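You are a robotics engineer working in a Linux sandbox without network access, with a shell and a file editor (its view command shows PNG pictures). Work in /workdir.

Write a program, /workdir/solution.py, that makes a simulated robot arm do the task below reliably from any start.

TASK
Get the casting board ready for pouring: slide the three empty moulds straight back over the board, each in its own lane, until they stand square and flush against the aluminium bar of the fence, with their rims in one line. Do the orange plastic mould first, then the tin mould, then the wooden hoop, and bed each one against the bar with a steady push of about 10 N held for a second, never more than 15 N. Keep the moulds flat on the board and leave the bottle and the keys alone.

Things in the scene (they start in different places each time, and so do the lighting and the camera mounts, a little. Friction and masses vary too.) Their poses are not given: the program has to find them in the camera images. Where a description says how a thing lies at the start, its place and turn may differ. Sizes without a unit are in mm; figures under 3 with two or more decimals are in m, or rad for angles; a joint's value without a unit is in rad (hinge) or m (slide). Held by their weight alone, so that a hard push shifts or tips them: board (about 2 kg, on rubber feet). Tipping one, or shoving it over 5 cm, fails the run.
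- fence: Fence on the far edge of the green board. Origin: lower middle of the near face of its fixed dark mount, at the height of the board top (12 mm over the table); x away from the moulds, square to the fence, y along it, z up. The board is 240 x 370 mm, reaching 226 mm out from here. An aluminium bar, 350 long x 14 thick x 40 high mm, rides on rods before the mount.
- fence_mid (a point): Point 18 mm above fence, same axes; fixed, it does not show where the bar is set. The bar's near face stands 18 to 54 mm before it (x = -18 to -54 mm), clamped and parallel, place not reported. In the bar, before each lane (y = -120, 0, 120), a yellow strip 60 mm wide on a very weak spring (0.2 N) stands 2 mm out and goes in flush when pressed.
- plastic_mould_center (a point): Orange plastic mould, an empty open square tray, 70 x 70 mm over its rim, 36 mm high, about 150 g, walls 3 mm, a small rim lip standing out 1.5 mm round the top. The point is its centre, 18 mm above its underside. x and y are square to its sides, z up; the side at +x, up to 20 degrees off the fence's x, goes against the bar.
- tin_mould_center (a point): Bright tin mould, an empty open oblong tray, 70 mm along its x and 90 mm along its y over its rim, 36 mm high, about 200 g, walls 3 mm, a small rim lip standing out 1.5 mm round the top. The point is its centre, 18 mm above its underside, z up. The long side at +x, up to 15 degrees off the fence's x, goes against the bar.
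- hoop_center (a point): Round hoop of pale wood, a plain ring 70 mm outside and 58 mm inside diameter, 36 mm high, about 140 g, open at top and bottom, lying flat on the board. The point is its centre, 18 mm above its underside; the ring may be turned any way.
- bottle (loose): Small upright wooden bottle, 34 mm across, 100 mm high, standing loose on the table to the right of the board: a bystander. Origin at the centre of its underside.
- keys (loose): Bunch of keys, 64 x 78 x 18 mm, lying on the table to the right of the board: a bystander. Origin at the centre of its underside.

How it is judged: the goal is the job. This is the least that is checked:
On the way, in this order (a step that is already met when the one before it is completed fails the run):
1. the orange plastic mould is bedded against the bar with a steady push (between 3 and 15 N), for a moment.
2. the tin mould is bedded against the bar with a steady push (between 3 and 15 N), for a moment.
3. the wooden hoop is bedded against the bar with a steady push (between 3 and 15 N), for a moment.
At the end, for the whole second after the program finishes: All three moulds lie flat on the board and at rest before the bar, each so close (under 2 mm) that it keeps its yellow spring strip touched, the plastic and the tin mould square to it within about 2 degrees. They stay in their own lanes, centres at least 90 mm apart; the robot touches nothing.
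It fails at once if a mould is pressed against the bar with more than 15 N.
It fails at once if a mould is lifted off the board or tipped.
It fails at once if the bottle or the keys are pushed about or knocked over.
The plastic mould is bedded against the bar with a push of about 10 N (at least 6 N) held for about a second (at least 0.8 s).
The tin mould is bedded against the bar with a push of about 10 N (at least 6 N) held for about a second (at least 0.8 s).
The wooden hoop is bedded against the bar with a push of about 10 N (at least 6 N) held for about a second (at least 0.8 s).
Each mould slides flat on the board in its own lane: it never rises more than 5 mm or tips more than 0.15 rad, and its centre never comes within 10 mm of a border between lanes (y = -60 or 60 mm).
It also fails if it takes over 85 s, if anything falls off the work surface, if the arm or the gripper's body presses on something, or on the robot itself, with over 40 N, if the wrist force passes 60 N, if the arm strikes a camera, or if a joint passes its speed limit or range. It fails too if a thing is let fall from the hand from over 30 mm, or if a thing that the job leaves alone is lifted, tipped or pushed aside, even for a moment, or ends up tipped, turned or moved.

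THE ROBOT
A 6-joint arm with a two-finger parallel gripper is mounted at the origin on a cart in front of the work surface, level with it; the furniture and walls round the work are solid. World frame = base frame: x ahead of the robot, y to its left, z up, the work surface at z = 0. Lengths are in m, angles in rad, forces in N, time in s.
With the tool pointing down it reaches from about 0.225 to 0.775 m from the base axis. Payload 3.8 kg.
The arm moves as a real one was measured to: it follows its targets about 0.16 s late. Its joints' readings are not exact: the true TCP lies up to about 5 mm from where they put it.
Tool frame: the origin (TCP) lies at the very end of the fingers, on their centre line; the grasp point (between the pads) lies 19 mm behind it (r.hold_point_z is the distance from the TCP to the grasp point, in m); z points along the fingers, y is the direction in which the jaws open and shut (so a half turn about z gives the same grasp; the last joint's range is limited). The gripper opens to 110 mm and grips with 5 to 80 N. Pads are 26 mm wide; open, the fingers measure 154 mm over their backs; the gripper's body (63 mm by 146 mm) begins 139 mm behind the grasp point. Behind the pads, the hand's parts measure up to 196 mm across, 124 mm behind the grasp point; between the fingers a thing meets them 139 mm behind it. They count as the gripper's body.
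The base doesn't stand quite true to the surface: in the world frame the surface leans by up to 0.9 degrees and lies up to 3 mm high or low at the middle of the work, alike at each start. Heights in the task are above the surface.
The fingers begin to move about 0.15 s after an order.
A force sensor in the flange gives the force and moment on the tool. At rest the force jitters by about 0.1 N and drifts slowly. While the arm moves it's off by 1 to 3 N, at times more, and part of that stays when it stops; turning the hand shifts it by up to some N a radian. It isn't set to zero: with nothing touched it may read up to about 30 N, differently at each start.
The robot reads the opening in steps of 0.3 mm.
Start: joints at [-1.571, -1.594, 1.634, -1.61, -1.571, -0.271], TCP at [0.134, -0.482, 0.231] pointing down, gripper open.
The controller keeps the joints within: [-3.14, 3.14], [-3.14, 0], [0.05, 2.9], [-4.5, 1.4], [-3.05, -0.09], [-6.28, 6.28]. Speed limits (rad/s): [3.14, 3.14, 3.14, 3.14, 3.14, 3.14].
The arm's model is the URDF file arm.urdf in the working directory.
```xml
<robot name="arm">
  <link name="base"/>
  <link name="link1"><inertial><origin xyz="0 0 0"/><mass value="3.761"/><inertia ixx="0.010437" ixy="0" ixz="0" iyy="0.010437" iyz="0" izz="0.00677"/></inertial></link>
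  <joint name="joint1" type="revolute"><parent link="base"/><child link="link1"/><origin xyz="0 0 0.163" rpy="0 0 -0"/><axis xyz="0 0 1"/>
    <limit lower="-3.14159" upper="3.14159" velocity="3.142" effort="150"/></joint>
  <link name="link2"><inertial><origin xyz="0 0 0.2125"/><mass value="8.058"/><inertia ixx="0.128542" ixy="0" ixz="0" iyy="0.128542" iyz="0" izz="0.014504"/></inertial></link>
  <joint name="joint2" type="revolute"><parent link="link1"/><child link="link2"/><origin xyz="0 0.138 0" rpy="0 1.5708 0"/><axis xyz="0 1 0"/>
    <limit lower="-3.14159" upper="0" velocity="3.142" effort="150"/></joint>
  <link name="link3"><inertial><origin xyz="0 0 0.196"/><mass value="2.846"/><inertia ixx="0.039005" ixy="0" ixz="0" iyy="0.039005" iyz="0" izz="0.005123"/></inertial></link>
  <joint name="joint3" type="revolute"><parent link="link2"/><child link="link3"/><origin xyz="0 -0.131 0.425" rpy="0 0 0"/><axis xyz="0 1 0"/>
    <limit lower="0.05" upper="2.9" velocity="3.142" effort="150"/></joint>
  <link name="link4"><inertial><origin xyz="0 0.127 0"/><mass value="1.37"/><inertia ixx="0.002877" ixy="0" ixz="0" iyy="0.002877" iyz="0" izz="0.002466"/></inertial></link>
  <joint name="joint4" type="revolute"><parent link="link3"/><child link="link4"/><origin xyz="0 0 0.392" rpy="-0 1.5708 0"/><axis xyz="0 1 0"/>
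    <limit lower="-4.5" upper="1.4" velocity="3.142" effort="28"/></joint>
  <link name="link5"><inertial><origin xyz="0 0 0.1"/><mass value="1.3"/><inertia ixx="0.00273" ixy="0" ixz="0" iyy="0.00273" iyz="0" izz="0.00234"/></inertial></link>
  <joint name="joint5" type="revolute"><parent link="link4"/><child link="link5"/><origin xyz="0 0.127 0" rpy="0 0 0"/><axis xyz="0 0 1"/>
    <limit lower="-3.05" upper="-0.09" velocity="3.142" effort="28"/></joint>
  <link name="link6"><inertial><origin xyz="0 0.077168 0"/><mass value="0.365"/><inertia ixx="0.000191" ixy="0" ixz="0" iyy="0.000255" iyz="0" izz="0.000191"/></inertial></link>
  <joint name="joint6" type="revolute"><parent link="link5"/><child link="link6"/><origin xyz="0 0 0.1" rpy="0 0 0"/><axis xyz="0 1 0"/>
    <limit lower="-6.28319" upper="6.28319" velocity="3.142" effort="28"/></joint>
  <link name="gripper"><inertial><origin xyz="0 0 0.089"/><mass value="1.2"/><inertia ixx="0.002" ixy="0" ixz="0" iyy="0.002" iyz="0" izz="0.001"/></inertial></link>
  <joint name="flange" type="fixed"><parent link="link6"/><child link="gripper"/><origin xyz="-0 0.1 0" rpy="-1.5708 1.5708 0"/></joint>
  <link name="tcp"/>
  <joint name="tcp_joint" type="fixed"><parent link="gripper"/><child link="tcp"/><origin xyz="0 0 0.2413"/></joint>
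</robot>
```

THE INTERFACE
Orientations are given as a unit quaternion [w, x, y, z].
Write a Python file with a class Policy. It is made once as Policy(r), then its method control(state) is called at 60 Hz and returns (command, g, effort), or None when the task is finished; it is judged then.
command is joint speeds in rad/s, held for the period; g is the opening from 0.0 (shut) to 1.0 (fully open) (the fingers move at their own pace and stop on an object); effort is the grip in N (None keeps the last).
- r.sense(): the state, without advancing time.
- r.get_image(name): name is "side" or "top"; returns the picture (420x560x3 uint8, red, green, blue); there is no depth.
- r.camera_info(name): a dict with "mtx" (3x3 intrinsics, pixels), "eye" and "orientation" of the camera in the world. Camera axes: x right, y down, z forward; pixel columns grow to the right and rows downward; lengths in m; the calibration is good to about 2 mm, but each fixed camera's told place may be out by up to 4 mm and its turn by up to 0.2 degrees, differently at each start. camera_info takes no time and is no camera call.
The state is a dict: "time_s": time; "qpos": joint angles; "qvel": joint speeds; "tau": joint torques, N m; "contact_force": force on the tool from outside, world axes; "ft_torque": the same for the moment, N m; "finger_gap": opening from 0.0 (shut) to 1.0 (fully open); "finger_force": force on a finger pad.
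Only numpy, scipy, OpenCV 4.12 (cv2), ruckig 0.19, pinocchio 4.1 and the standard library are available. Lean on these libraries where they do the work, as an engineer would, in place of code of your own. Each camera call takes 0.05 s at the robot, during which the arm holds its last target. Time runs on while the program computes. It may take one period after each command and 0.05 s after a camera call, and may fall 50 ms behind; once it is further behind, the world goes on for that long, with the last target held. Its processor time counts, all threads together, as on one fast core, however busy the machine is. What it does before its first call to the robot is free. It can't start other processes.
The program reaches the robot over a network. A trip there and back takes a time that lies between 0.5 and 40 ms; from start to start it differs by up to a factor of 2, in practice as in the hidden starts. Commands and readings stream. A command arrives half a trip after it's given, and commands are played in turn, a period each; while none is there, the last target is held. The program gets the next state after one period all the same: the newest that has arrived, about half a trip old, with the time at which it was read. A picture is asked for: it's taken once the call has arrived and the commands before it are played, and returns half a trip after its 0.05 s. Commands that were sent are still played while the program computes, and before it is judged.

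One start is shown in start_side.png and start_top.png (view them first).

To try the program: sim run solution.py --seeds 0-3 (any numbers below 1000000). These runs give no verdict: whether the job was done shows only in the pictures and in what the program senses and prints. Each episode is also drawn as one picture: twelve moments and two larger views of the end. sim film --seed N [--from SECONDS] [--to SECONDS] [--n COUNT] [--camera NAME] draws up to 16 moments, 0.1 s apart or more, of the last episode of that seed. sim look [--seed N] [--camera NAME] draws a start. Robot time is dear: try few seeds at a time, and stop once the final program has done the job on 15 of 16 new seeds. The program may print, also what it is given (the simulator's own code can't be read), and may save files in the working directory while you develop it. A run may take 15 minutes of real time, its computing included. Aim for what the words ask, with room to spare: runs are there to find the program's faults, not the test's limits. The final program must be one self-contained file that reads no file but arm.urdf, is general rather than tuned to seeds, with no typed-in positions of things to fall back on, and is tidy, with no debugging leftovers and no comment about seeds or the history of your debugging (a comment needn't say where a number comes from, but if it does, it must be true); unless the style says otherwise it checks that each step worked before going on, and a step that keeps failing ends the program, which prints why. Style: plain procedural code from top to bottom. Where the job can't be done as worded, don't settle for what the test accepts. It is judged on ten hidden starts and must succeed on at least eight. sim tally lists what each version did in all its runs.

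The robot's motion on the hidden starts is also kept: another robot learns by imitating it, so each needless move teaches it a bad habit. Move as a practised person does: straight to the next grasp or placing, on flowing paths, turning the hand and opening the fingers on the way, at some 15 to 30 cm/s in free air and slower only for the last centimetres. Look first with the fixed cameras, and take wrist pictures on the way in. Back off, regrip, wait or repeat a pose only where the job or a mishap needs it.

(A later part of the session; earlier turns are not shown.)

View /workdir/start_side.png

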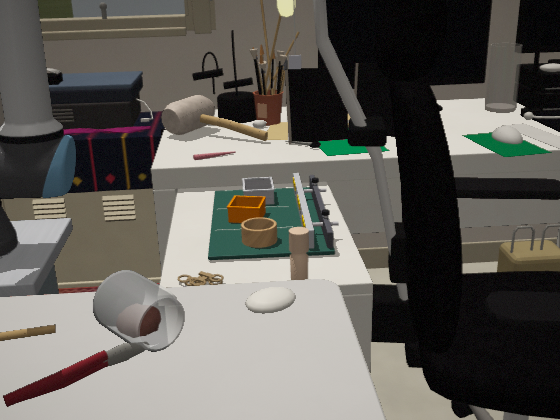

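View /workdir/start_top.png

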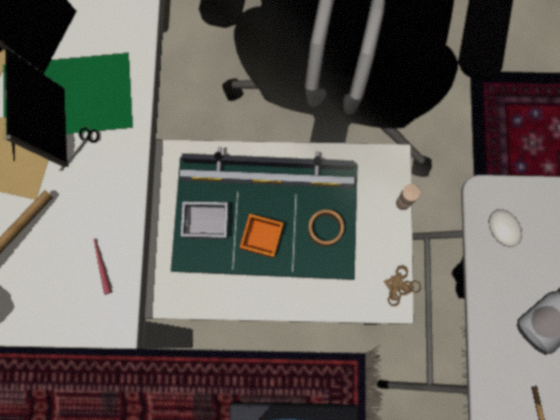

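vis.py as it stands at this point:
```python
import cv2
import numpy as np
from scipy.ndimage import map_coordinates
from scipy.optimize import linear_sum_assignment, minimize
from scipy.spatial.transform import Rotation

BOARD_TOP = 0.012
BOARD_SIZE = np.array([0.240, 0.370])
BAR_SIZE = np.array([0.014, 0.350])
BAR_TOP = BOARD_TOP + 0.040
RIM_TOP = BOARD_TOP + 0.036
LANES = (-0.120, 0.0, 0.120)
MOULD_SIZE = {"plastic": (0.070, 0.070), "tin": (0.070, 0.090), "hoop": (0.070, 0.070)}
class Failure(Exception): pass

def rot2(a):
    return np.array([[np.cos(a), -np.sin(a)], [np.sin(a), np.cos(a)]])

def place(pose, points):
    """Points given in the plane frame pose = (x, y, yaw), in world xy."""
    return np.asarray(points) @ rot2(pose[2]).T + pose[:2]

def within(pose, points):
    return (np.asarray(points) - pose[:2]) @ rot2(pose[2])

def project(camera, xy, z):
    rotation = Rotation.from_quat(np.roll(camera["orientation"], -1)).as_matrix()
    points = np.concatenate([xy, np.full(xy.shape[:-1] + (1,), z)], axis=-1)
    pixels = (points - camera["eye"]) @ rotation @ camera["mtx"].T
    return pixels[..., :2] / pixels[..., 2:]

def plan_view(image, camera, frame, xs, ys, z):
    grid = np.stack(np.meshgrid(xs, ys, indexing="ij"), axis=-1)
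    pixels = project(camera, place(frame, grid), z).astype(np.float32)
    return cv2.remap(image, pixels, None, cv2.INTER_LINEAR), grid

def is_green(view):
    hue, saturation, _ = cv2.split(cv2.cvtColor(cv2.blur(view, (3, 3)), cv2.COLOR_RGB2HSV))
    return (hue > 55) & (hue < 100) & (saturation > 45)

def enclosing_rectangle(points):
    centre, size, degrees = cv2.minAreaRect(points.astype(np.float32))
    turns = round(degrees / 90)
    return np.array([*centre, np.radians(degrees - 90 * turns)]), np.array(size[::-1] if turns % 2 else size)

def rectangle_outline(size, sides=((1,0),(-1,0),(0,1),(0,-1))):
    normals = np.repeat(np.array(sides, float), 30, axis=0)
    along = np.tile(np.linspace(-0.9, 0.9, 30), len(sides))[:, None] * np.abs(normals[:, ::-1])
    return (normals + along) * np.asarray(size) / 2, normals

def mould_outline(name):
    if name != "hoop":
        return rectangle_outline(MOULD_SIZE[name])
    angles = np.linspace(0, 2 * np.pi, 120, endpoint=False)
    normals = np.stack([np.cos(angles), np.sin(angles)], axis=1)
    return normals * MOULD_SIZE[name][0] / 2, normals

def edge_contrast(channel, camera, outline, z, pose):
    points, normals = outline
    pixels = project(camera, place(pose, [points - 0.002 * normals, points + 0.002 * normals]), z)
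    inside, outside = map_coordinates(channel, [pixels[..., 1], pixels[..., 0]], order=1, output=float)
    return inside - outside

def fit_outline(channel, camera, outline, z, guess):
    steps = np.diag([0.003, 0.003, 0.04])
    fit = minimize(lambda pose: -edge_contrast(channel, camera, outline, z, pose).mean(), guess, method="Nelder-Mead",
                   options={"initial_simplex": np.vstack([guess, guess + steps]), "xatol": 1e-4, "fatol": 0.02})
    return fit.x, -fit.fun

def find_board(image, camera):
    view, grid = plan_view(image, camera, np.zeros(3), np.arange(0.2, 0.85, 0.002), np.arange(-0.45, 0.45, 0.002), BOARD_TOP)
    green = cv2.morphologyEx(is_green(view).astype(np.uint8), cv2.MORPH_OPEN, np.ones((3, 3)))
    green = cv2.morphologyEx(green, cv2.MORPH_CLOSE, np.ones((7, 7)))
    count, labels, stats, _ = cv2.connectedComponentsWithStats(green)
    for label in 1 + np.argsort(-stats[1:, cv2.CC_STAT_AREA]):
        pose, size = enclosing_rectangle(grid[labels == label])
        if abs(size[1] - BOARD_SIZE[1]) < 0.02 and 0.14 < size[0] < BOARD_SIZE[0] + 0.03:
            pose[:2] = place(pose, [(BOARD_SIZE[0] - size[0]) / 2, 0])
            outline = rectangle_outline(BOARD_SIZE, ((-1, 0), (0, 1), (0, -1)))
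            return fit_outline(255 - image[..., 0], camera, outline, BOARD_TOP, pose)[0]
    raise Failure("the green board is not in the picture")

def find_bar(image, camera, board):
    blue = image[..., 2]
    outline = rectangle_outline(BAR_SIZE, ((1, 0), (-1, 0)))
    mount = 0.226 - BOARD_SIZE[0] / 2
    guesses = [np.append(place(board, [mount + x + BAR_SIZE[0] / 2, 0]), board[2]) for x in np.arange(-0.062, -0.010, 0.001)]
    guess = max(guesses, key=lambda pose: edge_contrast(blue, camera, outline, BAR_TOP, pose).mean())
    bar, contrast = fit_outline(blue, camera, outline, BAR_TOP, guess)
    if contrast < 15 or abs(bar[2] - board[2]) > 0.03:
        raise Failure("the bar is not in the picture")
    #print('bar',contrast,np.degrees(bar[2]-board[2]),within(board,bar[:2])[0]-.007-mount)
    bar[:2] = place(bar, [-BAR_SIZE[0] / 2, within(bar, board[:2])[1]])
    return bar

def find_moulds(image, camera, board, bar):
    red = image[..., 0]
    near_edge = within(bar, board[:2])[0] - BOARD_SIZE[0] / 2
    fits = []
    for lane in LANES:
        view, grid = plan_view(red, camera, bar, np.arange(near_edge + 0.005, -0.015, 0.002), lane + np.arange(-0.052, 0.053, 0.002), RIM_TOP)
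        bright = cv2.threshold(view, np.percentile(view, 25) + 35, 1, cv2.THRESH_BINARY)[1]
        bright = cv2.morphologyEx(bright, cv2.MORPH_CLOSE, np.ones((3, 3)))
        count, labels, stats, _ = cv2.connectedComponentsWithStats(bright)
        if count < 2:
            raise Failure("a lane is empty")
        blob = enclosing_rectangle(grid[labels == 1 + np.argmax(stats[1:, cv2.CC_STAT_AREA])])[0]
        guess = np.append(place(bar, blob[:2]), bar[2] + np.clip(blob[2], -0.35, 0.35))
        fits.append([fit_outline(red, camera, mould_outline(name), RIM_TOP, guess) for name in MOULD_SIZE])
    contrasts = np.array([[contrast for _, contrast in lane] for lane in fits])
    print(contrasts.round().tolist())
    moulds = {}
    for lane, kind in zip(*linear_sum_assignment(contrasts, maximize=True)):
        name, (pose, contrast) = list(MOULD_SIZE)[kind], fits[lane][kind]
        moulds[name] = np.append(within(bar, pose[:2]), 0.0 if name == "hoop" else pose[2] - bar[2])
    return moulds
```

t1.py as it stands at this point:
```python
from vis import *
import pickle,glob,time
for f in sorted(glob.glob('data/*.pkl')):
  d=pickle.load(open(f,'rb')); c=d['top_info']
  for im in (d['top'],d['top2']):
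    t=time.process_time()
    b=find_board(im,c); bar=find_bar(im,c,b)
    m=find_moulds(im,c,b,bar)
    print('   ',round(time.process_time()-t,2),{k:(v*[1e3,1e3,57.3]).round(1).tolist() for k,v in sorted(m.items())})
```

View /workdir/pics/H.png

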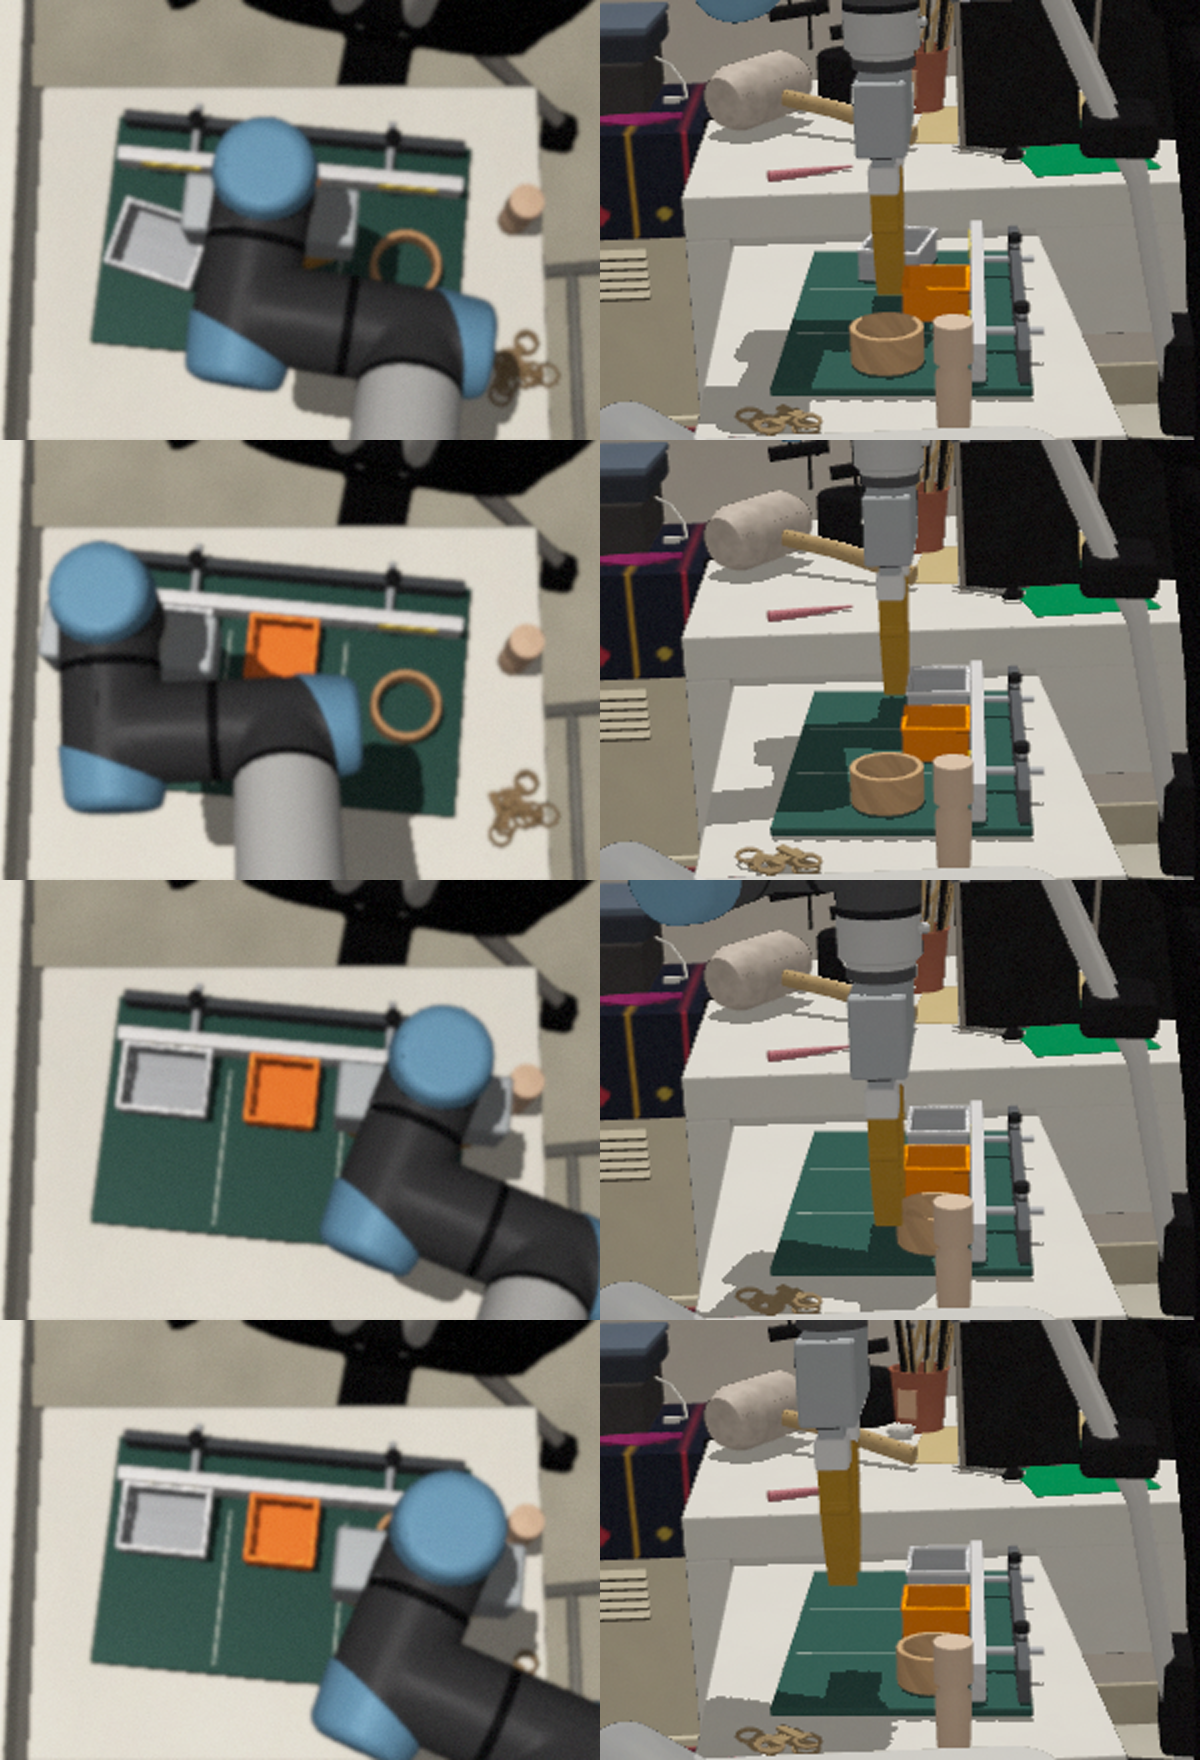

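```bash
cd /workdir; cat > solution.py <<'E'
"""Slide three moulds against the bar of a casting board and bed each with a 10 N push.

The top camera gives the board, the bar and the moulds. The hand points down with its fingers a
little apart and pushes each mould from behind: the two fingers steer a tray square and cradle the
hoop. The bar is then felt for with the force sensor.

Plane poses are (x, y, yaw) and hand poses (x, y, z, yaw). Mould and hand poses are in the bar's
frame: origin at the middle of its near face, x into the bar, y along it.
"""
from collections import deque
from types import SimpleNamespace

import cv2
import numpy as np
import pinocchio as pin
from scipy.ndimage import map_coordinates
from scipy.optimize import linear_sum_assignment, minimize
from scipy.spatial.transform import Rotation

# The scene
BOARD_SIZE = (0.240, 0.370)
BOARD_TOP = 0.012
MOUNT_X = 0.226 - BOARD_SIZE[0] / 2     # the fence's mount, from the middle of the board
BAR_SIZE = (0.014, 0.350)
BAR_TOP = BOARD_TOP + 0.040
RIM_TOP = BOARD_TOP + 0.036
LANES = (-0.120, 0.0, 0.120)
HALF_DEPTH = 0.035                      # of every mould, along its x
HALF_WIDTHS = {"plastic mould": 0.035, "tin mould": 0.045, "hoop": 0.035}   # in working order

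# The hand and its motion
DT = 1 / 60
FULL_OPENING = 0.110
FINGER_GAP = 0.036
FINGER_HALF_WIDTH = 0.013
GRIP = 40.0
PUSH_Z = BOARD_TOP + 0.018
HOP_Z = RIM_TOP + 0.025
REST_Z = RIM_TOP + 0.060
ACCELERATION = 0.7
MAX_JOINT_SPEED = 2.0
TRAVEL_SPEED = 0.27
SLIDE_SPEED = 0.07
CREEP_SPEED = 0.006
TURN_RATE = 0.35                        # of a mould that is being slid
SEEN_MARGIN = 0.014                     # creep from this far before a bar that has only been seen
FELT_MARGIN = 0.007                     # and from this far once it has been felt
OVERTRAVEL = 0.016                      # give up this far beyond where the bar should be

# Bedding and checking
TOUCH_FORCE = 2.0
BLOCKED_FORCE = 8.0
BED_FORCE = 10.0
BED_TOLERANCE = 1.2
BED_TIME = 1.0
FORCE_GAIN = 0.00035                    # m/s for each N of force error
MAX_GAP = 0.002
MAX_SKEW = np.radians(2.0)
MAX_TRIES = 3


class Failure(Exception):
    """The job can't go on; the message says why."""


# ---------------------------------------------------------------- plane geometry

def rot2(angle):
    return np.array([[np.cos(angle), -np.sin(angle)], [np.sin(angle), np.cos(angle)]])


def from_frame(frame, points):
    return np.asarray(points) @ rot2(frame[2]).T + frame[:2]


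def into_frame(frame, points):
    return (np.asarray(points) - frame[:2]) @ rot2(frame[2])


def enclosing_rectangle(points):
    """Pose (yaw within 45 degrees of zero) and size of the smallest rectangle round the points."""
    centre, size, degrees = cv2.minAreaRect(points.astype(np.float32))
    turns = round(degrees / 90)
    return np.array([*centre, np.radians(degrees - 90 * turns)]), size[::-1] if turns % 2 else size


def rectangle_outline(size, sides):
    """Points and outward normals along those sides of a rectangle whose normals are given."""
    normals = np.repeat(np.array(sides, float), 30, axis=0)
    along = np.tile(np.linspace(-0.9, 0.9, 30), len(sides))[:, None] * np.abs(normals[:, ::-1])
    return (normals + along) * np.asarray(size) / 2, normals


def mould_outline(name):
    """The rim without its far side, which can't be told from the bar once they meet."""
    if name == "hoop":
        angles = np.radians(np.linspace(50, 310, 90))
        normals = np.stack([np.cos(angles), np.sin(angles)], axis=1)
        return HALF_DEPTH * normals, normals
    return rectangle_outline((2 * HALF_DEPTH, 2 * HALF_WIDTHS[name]), [(-1, 0), (0, 1), (0, -1)])


# ---------------------------------------------------------------- seeing

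def project(camera, xy, z):
    """Pixels of world points that lie at height z."""
    rotation = Rotation.from_quat(np.roll(camera["orientation"], -1)).as_matrix()
    points = np.concatenate([xy, np.full(xy.shape[:-1] + (1,), z)], axis=-1)
    pixels = (points - camera["eye"]) @ rotation @ camera["mtx"].T
    return pixels[..., :2] / pixels[..., 2:]


def plan_view(image, camera, frame, x_range, y_range, z):
    """The image resampled on a 2 mm grid in a frame at height z, and that grid."""
    axes = np.arange(*x_range, 0.002), np.arange(*y_range, 0.002)
    grid = np.stack(np.meshgrid(*axes, indexing="ij"), axis=-1)
    pixels = project(camera, from_frame(frame, grid), z).astype(np.float32)
    return cv2.remap(image, pixels, None, cv2.INTER_LINEAR), grid


def blobs(mask, grid):
    """The grid points of each connected patch of a mask, largest first."""
    _, labels, stats, _ = cv2.connectedComponentsWithStats(mask)
    return [grid[labels == label] for label in 1 + np.argsort(-stats[1:, cv2.CC_STAT_AREA])]


def edge_contrast(channel, camera, outline, z, pose):
    """How much brighter the image is just inside an outline than just outside it."""
    points, normals = outline
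    pixels = project(camera, from_frame(pose, [points - 0.002 * normals, points + 0.002 * normals]), z)
    inside, outside = map_coordinates(channel, [pixels[..., 1], pixels[..., 0]], order=1, output=float)
    return np.mean(inside - outside)


def fit_outline(channel, camera, outline, z, guess):
    """The world pose near the guess at which an outline has most contrast, and that contrast."""
    simplex = np.vstack([guess, guess + np.diag([0.003, 0.003, 0.04])])
    fit = minimize(lambda pose: -edge_contrast(channel, camera, outline, z, pose), guess, method="Nelder-Mead",
                   options={"initial_simplex": simplex, "xatol": 1e-4, "fatol": 0.02})
    return fit.x, -fit.fun


def find_board(image, camera):
    """World pose of the board: the green patch within reach that has the board's size."""
    view, grid = plan_view(image, camera, np.zeros(3), (0.2, 0.85), (-0.45, 0.45), BOARD_TOP)
    green = cv2.inRange(cv2.cvtColor(cv2.blur(view, (3, 3)), cv2.COLOR_RGB2HSV), (55, 40, 0), (100, 255, 255))
    green = cv2.morphologyEx(green, cv2.MORPH_OPEN, np.ones((3, 3)))
    green = cv2.morphologyEx(green, cv2.MORPH_CLOSE, np.ones((7, 7)))
    for blob in blobs(green, grid):
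        guess, (depth, width) = enclosing_rectangle(blob)
        if abs(width - BOARD_SIZE[1]) < 0.02 and 0.14 < depth < BOARD_SIZE[0] + 0.03:
            # The fence hides the far edge, so the near edge and the sides place the board.
            guess[:2] = from_frame(guess, [(BOARD_SIZE[0] - depth) / 2, 0])
            outline = rectangle_outline(BOARD_SIZE, [(-1, 0), (0, 1), (0, -1)])
            return fit_outline(255 - image[..., 0], camera, outline, BOARD_TOP, guess)[0]
    raise Failure("the green board was not found")


def find_bar(image, camera, board):
    """World pose of the bar's frame, from its bright top (in blue, where the yellow strips are dark)."""
    blue = image[..., 2]
    outline = rectangle_outline(BAR_SIZE, [(1, 0), (-1, 0)])
    guesses = [np.append(from_frame(board, [MOUNT_X - setting + BAR_SIZE[0] / 2, 0]), board[2])
               for setting in np.arange(0.010, 0.062, 0.001)]
    guess = max(guesses, key=lambda pose: edge_contrast(blue, camera, outline, BAR_TOP, pose))
    bar, contrast = fit_outline(blue, camera, outline, BAR_TOP, guess)
    if contrast < 20 or abs(bar[2] - board[2]) > 0.03:
        raise Failure("the bar was not found")
    return np.append(from_frame(bar, [-BAR_SIZE[0] / 2, into_frame(bar, board[:2])[1]]), bar[2])


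def find_moulds(image, camera, bar, near_x):
    """Pose of each mould, by fitting every rim to what stands in each lane between near_x and the bar."""
    red = image[..., 0]
    names = list(HALF_WIDTHS)
    fits = []
    for lane in LANES:
        view, grid = plan_view(red, camera, bar, (near_x, -0.012), (lane - 0.052, lane + 0.053), RIM_TOP)
        bright = (view > np.percentile(view, 15) + 40).astype(np.uint8)
        found = blobs(cv2.morphologyEx(bright, cv2.MORPH_CLOSE, np.ones((3, 3))), grid)
        if not found:
            raise Failure("a lane is empty")
        blob, (depth, _) = enclosing_rectangle(found[0])
        centre = from_frame(blob, [HALF_DEPTH - depth / 2, 0])
        guess = np.append(from_frame(bar, centre), bar[2] + blob[2])
        fits.append([fit_outline(red, camera, mould_outline(name), RIM_TOP, np.append(guess[:2], bar[2])
                                 if name == "hoop" else guess) for name in names])
    moulds = {}
    contrasts = [[contrast for _, contrast in lane] for lane in fits]
    for lane, kind in zip(*linear_sum_assignment(contrasts, maximize=True)):
        name, (pose, contrast) = names[kind], fits[lane][kind]
        if contrast < 20:
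            raise Failure(f"the {name} was not found")
        moulds[name] = np.append(into_frame(bar, pose[:2]), 0.0 if name == "hoop" else pose[2] - bar[2])
    return moulds


# ---------------------------------------------------------------- moving

def make_arm(state, bar):
    """The arm's model, its commanded joints and hand pose, and its latest forces in the bar's frame."""
    model = pin.buildModelFromUrdf("arm.urdf")
    arm = SimpleNamespace(model=model, data=model.createData(), tcp=model.getFrameId("tcp"), bar=bar,
                          q=np.array(state["qpos"]), forces=deque(maxlen=40))
    tcp = tcp_placement(arm, arm.q)
    yaw = np.arctan2(-tcp.rotation[0, 1], tcp.rotation[1, 1])
    arm.pose = np.array([*into_frame(bar, tcp.translation[:2]), tcp.translation[2], yaw - bar[2]])
    return arm


def tcp_placement(arm, q):
    pin.framesForwardKinematics(arm.model, arm.data, q)
    return arm.data.oMf[arm.tcp]


def step(arm, pose):
    """Command a hand pose for one period and take in the next force reading."""
    goal = pin.SE3(pin.rpy.rpyToMatrix(0, np.pi, pose[3] + arm.bar[2]),
                   np.append(from_frame(arm.bar, pose[:2]), pose[2]))
    q = arm.q.copy()
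    for _ in range(2):
        error = pin.log6(tcp_placement(arm, q).actInv(goal)).vector
        q += np.linalg.solve(pin.computeFrameJacobian(arm.model, arm.data, q, arm.tcp), error)
    speeds = np.clip((q - arm.q) / DT, -MAX_JOINT_SPEED, MAX_JOINT_SPEED)
    arm.q, arm.pose = arm.q + speeds * DT, pose
    state = yield speeds, FINGER_GAP / FULL_OPENING, GRIP
    force = state["contact_force"]
    arm.forces.append(np.append(force[:2] @ rot2(arm.bar[2]), force[2]))


def latest_force(arm):
    return np.mean(list(arm.forces)[-3:], axis=0)


def round_corners(start, legs):
    """Dense poses and their speed limits along legs, each (end pose, speed, rounding of its end)."""
    corners = np.array([start] + [leg[0] for leg in legs])
    poses, limits = [corners[0]], [0.0]
    for i, (_, speed, rounding) in enumerate(legs, 1):
        corner, back = corners[i], corners[i - 1] - corners[i]
        entry = corner + back * min(0.5, rounding / np.linalg.norm(back[:3]))
        count = int(np.ceil(np.linalg.norm((entry - poses[-1])[:3]) / 0.0005 - 0.01))
        poses.extend(np.linspace(poses[-1], entry, count + 1)[1:])
        limits.extend([speed] * count)
        if rounding:
            ahead = corners[i + 1] - corner
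            leave = corner + ahead * min(0.5, rounding / np.linalg.norm(ahead[:3]))
            u = np.linspace(0, 1, 41)[1:, None]
            poses.extend((1 - u) ** 2 * entry + 2 * u * (1 - u) * corner + u ** 2 * leave)
            limits.extend(np.linspace(speed, legs[i][1], len(u)))
    return np.array(poses), np.array(limits)


def trajectory(start, legs):
    """One hand pose a period along the legs, from rest to rest without a stop between."""
    poses, limits = round_corners(start, legs)
    chords = np.diff(poses[:, :3], axis=0)
    lengths = np.linalg.norm(chords, axis=1)
    curvatures = np.linalg.norm(np.diff(chords / lengths[:, None], axis=0), axis=1) / lengths[1:]
    limits[1:-1] = np.minimum(limits[1:-1], np.sqrt(ACCELERATION / np.maximum(curvatures, 1e-6)))
    limits[-1] = 0.0
    # The squared speed may change by 2 * ACCELERATION a metre, speeding up and braking.
    ramp = 2 * ACCELERATION * np.append(0, np.cumsum(lengths))
    squared = np.minimum.accumulate(limits ** 2 - ramp) + ramp
    squared = np.minimum.accumulate((squared + ramp)[::-1])[::-1] - ramp
    speeds = np.sqrt(np.maximum(squared, 0))
    times = np.append(0, np.cumsum(2 * lengths / (speeds[1:] + speeds[:-1])))
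    window = np.hanning(14)
    ticks = DT * np.arange(3 - len(window), times[-1] / DT + len(window) - 1)
    return np.stack([np.convolve(np.interp(ticks, times, axis), window / window.sum(), "valid")
                     for axis in poses.T], axis=1)


def behind(mould, distance, z):
    """The hand pose square to a mould, at a distance behind its centre."""
    return np.array([*from_frame(mould, [-distance, 0]), z, mould[2]])


def leaving_legs(pose):
    """Straight back off a mould, so as not to drag it upward, then up over the rims."""
    return [(pose + [-0.015, 0, 0, 0], 0.06, 0.008),
            (np.array([pose[0] - 0.020, pose[1], max(HOP_Z, pose[2]), pose[3]]), 0.2, 0.025)]


def approach_legs(pose, mould, reach):
    """From wherever the hand is to just behind a mould."""
    above = behind(mould, reach + 0.025, HOP_Z)
    if pose[2] < HOP_Z:
        legs = leaving_legs(pose)
    else:
        # Stay high for most of the way, clear of whatever stands beside the board.
        crest = pose + [0.7, 0.7, 0.2, 0.8] * (above - pose)
        legs = [(crest, TRAVEL_SPEED, 0.15)]
    return legs + [(above, TRAVEL_SPEED, 0.025),
                   (behind(mould, reach + 0.020, PUSH_Z), 0.15, 0.010),
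                   (behind(mould, reach + 0.006, PUSH_Z), SLIDE_SPEED, 0.0)]


def sliding_legs(mould, end, reach):
    """Slide a mould's centre straight to its end pose, turning it square on the way."""
    speed = min(SLIDE_SPEED, TURN_RATE * (end[0] - mould[0]) / max(abs(mould[2]), 1e-3))
    return [(behind(pose, reach, PUSH_Z), speed, 0.0) for pose in np.linspace(mould, end, 9)]


# ---------------------------------------------------------------- the job

def push_reach(name):
    """From the TCP to the centre of a mould that the fingers touch; the hoop nestles between them."""
    if name == "hoop":
        return FINGER_HALF_WIDTH + np.sqrt(HALF_DEPTH ** 2 - (FINGER_GAP / 2) ** 2)
    return FINGER_HALF_WIDTH + HALF_DEPTH


def slide_to_bar(arm, mould, reach, bedded_x, margin):
    """Go behind a mould and slide it until it meets the bar. Returns what went wrong, if anything."""
    near = np.array([bedded_x - margin, mould[1], 0.0])
    beyond = np.array([bedded_x + OVERTRAVEL, mould[1], 0.0])
    start = np.array([min(mould[0], near[0] - 0.005), mould[1], mould[2]])
    path = trajectory(arm.pose, approach_legs(arm.pose, start, reach) + sliding_legs(start, near, reach)
                      + [(behind(beyond, reach, PUSH_Z), CREEP_SPEED, 0.0)])
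    descent = np.flatnonzero(path[:, 2] > RIM_TOP + 0.010)[-1]
    for i, pose in enumerate(path):
        yield from step(arm, pose)
        if i > descent:
            # The sensor's zero wanders, so only a sudden change of force counts.
            change = latest_force(arm) - np.median(arm.forces, axis=0)
            if np.linalg.norm(change) > BLOCKED_FORCE:
                return "the hand was blocked short of the bar"
            if pose[0] + reach > near[0] and -change[0] > TOUCH_FORCE:
                return None
    return "it did not meet the bar"


def press(arm, limit_x):
    """Build up the bedding force and hold it. Returns what went wrong, if anything."""
    sliding = np.median(arm.forces, axis=0)[0]      # the sensor's zero plus the mould's friction
    held = []
    for _ in range(round(8.0 / DT)):
        push = sliding - latest_force(arm)[0]
        held = held + [push] if abs(push - BED_FORCE) < BED_TOLERANCE else []
        if len(held) * DT >= BED_TIME:
            print(f"held {np.mean(held):.1f} N for {len(held) * DT:.1f} s")
            return None
        if arm.pose[0] > limit_x:
            return "the bar gave way"
        yield from step(arm, arm.pose + [FORCE_GAIN * (BED_FORCE - push) * DT, 0, 0, 0])
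    return "the push did not settle"


def withdraw(arm, camera, near_x):
    """Draw the hand up and back until the wrist hides nothing beyond near_x from the camera."""
    wrist_z, wrist_radius = REST_Z + 0.42, 0.06
    eye_x = into_frame(arm.bar, camera["eye"][:2])[0]
    sight_x = near_x + (eye_x - near_x) * (wrist_z - RIM_TOP) / (camera["eye"][2] - RIM_TOP)
    rest = np.array([min(sight_x - wrist_radius, arm.pose[0] - 0.04), arm.pose[1], REST_Z, 0.0])
    for pose in trajectory(arm.pose, leaving_legs(arm.pose) + [(rest, TRAVEL_SPEED, 0.0)]):
        yield from step(arm, pose)


def check_seating(moulds):
    """The moulds that do not stand flush and square, each with its fault."""
    faults = {}
    for name in HALF_WIDTHS:
        gap, skew = -moulds[name][0] - HALF_DEPTH, moulds[name][2]
        report = f"gap {1000 * gap:.1f} mm, skew {np.degrees(skew):.1f} degrees"
        print(f"{name}: {report}, at y = {1000 * moulds[name][1]:.0f} mm")
        if gap > MAX_GAP or abs(skew) > MAX_SKEW:
            faults[name] = report
    return faults


def job(r):
    """The whole job, as a generator that is sent each state and yields each command."""
    state = yield
    image, camera = r.get_image("top"), r.camera_info("top")
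    board = find_board(image, camera)
    bar = find_bar(image, camera, board)
    board_x = into_frame(bar, board[:2])[0] - BOARD_SIZE[0] / 2 + 0.005
    moulds = find_moulds(image, camera, bar, board_x)
    arm = make_arm(state, bar)

    bedded_x, margin = -HALF_DEPTH, SEEN_MARGIN     # where the arm expects a bedded mould's centre
    tries = dict.fromkeys(HALF_WIDTHS, 0)
    to_do = list(HALF_WIDTHS)
    while to_do:
        name = to_do[0]
        tries[name] += 1
        print(f"bedding the {name}")
        reach = push_reach(name)
        fault = yield from slide_to_bar(arm, moulds[name], reach, bedded_x, margin)
        if not fault:
            fault = yield from press(arm, bedded_x + OVERTRAVEL - reach)
        if fault:
            faults = {name: fault}
            margin = SEEN_MARGIN
            yield from withdraw(arm, camera, board_x)
            moulds = find_moulds(r.get_image("top"), camera, bar, board_x)
        else:
            faults = {}
            bedded_x, margin = arm.pose[0] + reach, FELT_MARGIN
            to_do.pop(0)
        if not to_do:
            row_x = -2 * HALF_DEPTH - 0.025
            yield from withdraw(arm, camera, row_x)
            moulds = find_moulds(r.get_image("top"), camera, bar, row_x)
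            faults = check_seating(moulds)
            to_do = list(faults)
        for name, fault in faults.items():
            if tries[name] >= MAX_TRIES:
                raise Failure(f"the {name} is not bedded after {MAX_TRIES} tries: {fault}")
            print(f"the {name} needs another try: {fault}")
    print("all three moulds are bedded")


class Policy:
    def __init__(self, r):
        self.job = job(r)
        next(self.job)

    def control(self, state):
        try:
            return self.job.send(state)
        except StopIteration:
            return None
        except Failure as failure:
            print(f"stopped: {failure}")
            return None
E
cat > t1.py <<'E'
from solution import *
import pickle,glob,time
for f in sorted(glob.glob('data/*.pkl')):
    d=pickle.load(open(f,'rb')); c=d['top_info']; im=d['top']
    b=find_board(im,c); bar=find_bar(im,c,b)
    m=find_moulds(im,c,bar,into_frame(bar,b[:2])[0]-.115)
    print({k:(v*[1e3,1e3,57.3]).round(1).tolist() for k,v in sorted(m.items())})
E
python3 t1.py
cat > devtail.py <<'E'

import pickle
_step = step
LOG = []; PICS = {}
def step(arm, pose):
    yield from _step(arm, pose)
    s = Policy.last
    LOG.append([s['time_s'], *pose, *arm.forces[-1], *s['ft_torque']])
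_P = Policy
class Policy(_P):
    def __init__(self, r):
        class R:
            def get_image(s, n):
                im = r.get_image(n); PICS.setdefault('ims', []).append(im); return im
            def camera_info(s, n): PICS['cam'] = r.camera_info(n); return PICS['cam']
        super().__init__(R()); self.r = r
    def control(self, state):
        Policy.last = state
        c = super().control(state)
        if c is None:
            PICS['side'] = self.r.get_image('side')
            pickle.dump((np.array(LOG), PICS), open('/workdir/logs/d%.4f.pkl' % PICS['cam']['eye'][0], 'wb'))
        return c
E
cat solution.py devtail.py > dev.py; sim run dev.py --seeds 1-3
```

```text
{'hoop': [-81.0, -5.1, 0.0], 'plastic mould': [-90.9, 118.6, -3.8], 'tin mould': [-90.0, -117.2, 1.0]}
{'hoop': [-133.0, 119.6, 0.0], 'plastic mould': [-119.9, -118.4, -11.5], 'tin mould': [-107.8, -3.2, -0.1]}
{'hoop': [-110.2, 123.8, 0.0], 'plastic mould': [-123.7, 3.2, -15.3], 'tin mould': [-117.4, -116.8, -8.7]}
{'hoop': [-79.0, -124.2, 0.0], 'plastic mould': [-92.1, 4.4, 7.5], 'tin mould': [-81.1, 124.2, -12.3]}
{'hoop': [-89.9, -0.2, 0.0], 'plastic mould': [-100.7, 117.9, -11.3], 'tin mould': [-107.9, -117.4, 0.1]}
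{'hoop': [-88.2, -114.5, 0.0], 'plastic mould': [-104.0, 5.4, -15.6], 'tin mould': [-103.8, 118.9, -6.7]}
{'hoop': [-93.3, 121.4, 0.0], 'plastic mould': [-106.3, -3.4, -5.9], 'tin mould': [-132.9, -115.4, 8.9]}
{'hoop': [-107.2, 123.5, 0.0], 'plastic mould': [-109.2, -120.7, 11.3], 'tin mould': [-87.7, -0.3, -5.6]}
{'hoop': [-80.6, 118.7, 0.0], 'plastic mould': [-111.4, -0.2, -4.4], 'tin mould': [-108.2, -122.9, -6.4]}
{'hoop': [-104.0, -116.5, 0.0], 'plastic mould': [-76.0, 123.9, 14.3], 'tin mould': [-103.6, -0.4, -11.0]}
{'hoop': [-93.0, 115.5, 0.0], 'plastic mould': [-96.8, 4.1, 11.7], 'tin mould': [-90.6, -117.2, -4.5]}
{'hoop': [-95.1, 2.4, 0.0], 'plastic mould': [-107.1, -120.6, -12.5], 'tin mould': [-127.4, 125.2, 0.0]}
seed 1: ran (22.18 s, 0.07 s of it while the program computed)
  peaks (forces smoothed over 0.04 s; joint_speed as a share of its limit): {'wrist_N': 12.08, 'joint_speed': 0.29}
  printed:
    bedding the plastic mould
    held 9.8 N for 1.0 s
    bedding the tin mould
    held 9.8 N for 1.0 s
    bedding the hoop
    held 9.8 N for 1.0 s
    plastic mould: gap 0.7 mm, skew -0.3 degrees, at y = 118 mm
    tin mould: gap 0.6 mm, skew 0.2 degrees, at y = -117 mm
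    hoop: gap 0.2 mm, skew 0.0 degrees, at y = 0 mm
    all three moulds are bedded
seed 2: ran (22.35 s, 0.07 s of it while the program computed)
  peaks (forces smoothed over 0.04 s; joint_speed as a share of its limit): {'wrist_N': 12.62, 'joint_speed': 0.24}
  printed:
    bedding the plastic mould
    held 10.1 N for 1.0 s
    bedding the tin mould
    held 10.0 N for 1.0 s
    bedding the hoop
    held 9.7 N for 1.0 s
    plastic mould: gap 0.8 mm, skew 0.1 degrees, at y = 1 mm
    tin mould: gap 0.7 mm, skew 0.2 degrees, at y = -118 mm
    hoop: gap 0.5 mm, skew 0.0 degrees, at y = 126 mm
    all three moulds are bedded
seed 3: ran (22.43 s, 0.09 s of it while the program computed)
  peaks (forces smoothed over 0.04 s; joint_speed as a share of its limit): {'wrist_N': 13.0, 'joint_speed': 0.22}
  printed:
    bedding the plastic mould
    held 9.8 N for 1.0 s
    bedding the tin mould
    held 10.1 N for 1.0 s
    bedding the hoop
    held 9.6 N for 1.0 s
    plastic mould: gap 0.5 mm, skew 0.4 degrees, at y = -119 mm
    tin mould: gap 0.5 mm, skew -0.1 degrees, at y = -3 mm
    hoop: gap -0.1 mm, skew 0.0 degrees, at y = 117 mm
    all three moulds are bedded
seed 1 drawn, picture: /workdir/pics/film_16_1.png
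seed 2 drawn, picture: /workdir/pics/film_16_2.png
seed 3 drawn, picture: /workdir/pics/film_16_3.png
3 run
```

View /workdir/pics/film_16_3.png

```bash
cd /workdir; cat > plot.py <<'E'
import pickle,glob,numpy as np,cv2,sys
rows=[]
for f in sys.argv[1:]:
    L,p=pickle.load(open(f,'rb'))
    im=np.full((420,1400,3),255,np.uint8)
    t=(L[:,0]*62).astype(int); i0=np.argmax(L[:,3]<0.04); z=L[i0-5:i0+5].mean(0)
    def pl(v,c): cv2.polylines(im,[np.c_[t,(320-v*20)].astype(np.int32)],False,c,1)
    for y in(0,5,10,15): pl(t*0+y,(190,190,190))
    pl(-(L[:,5]-z[5]),(0,0,255)); pl(L[:,6]-z[6],(0,160,0)); pl(L[:,7]-z[7],(255,0,0)); pl((L[:,9]-z[9])/.323,(0,0,0))
    pl(np.r_[0,np.linalg.norm(np.diff(L[:,1:4],axis=0),axis=1)*60*50],(200,0,200))
    k=[i for i in range(1,len(L)-1) if L[i,3]<.0301 and L[i+1,3]>=.0301]
    print(f,[round(L[i-40:i,1].max()*1e3,1) for i in k])
    rows.append(np.hstack([im,p['ims'][-1][:,100:460,::-1]]))
cv2.imwrite('pics/P.png',np.vstack(rows))
E
python3 plot.py logs/d*.pkl
```

View /workdir/pics/P.png

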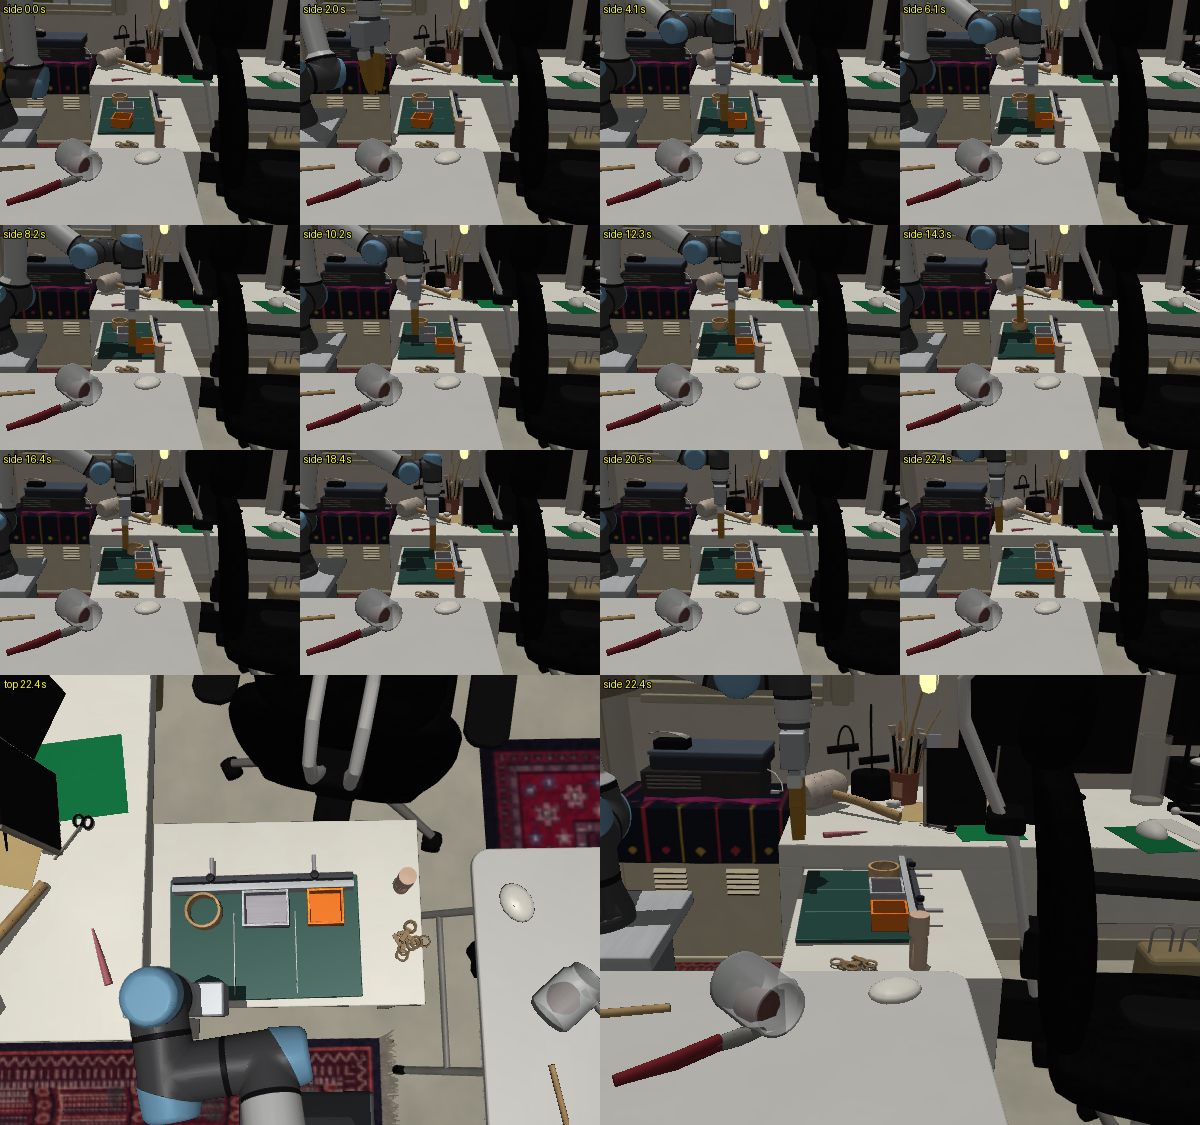

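```text
logs/d0.3204.pkl [np.float64(-84.3), np.float64(-84.3), np.float64(-77.7)]
logs/d0.3356.pkl [np.float64(-78.7), np.float64(-78.8), np.float64(-72.4)]
logs/d0.3358.pkl [np.float64(-81.2), np.float64(-81.0), np.float64(-73.7)]
```

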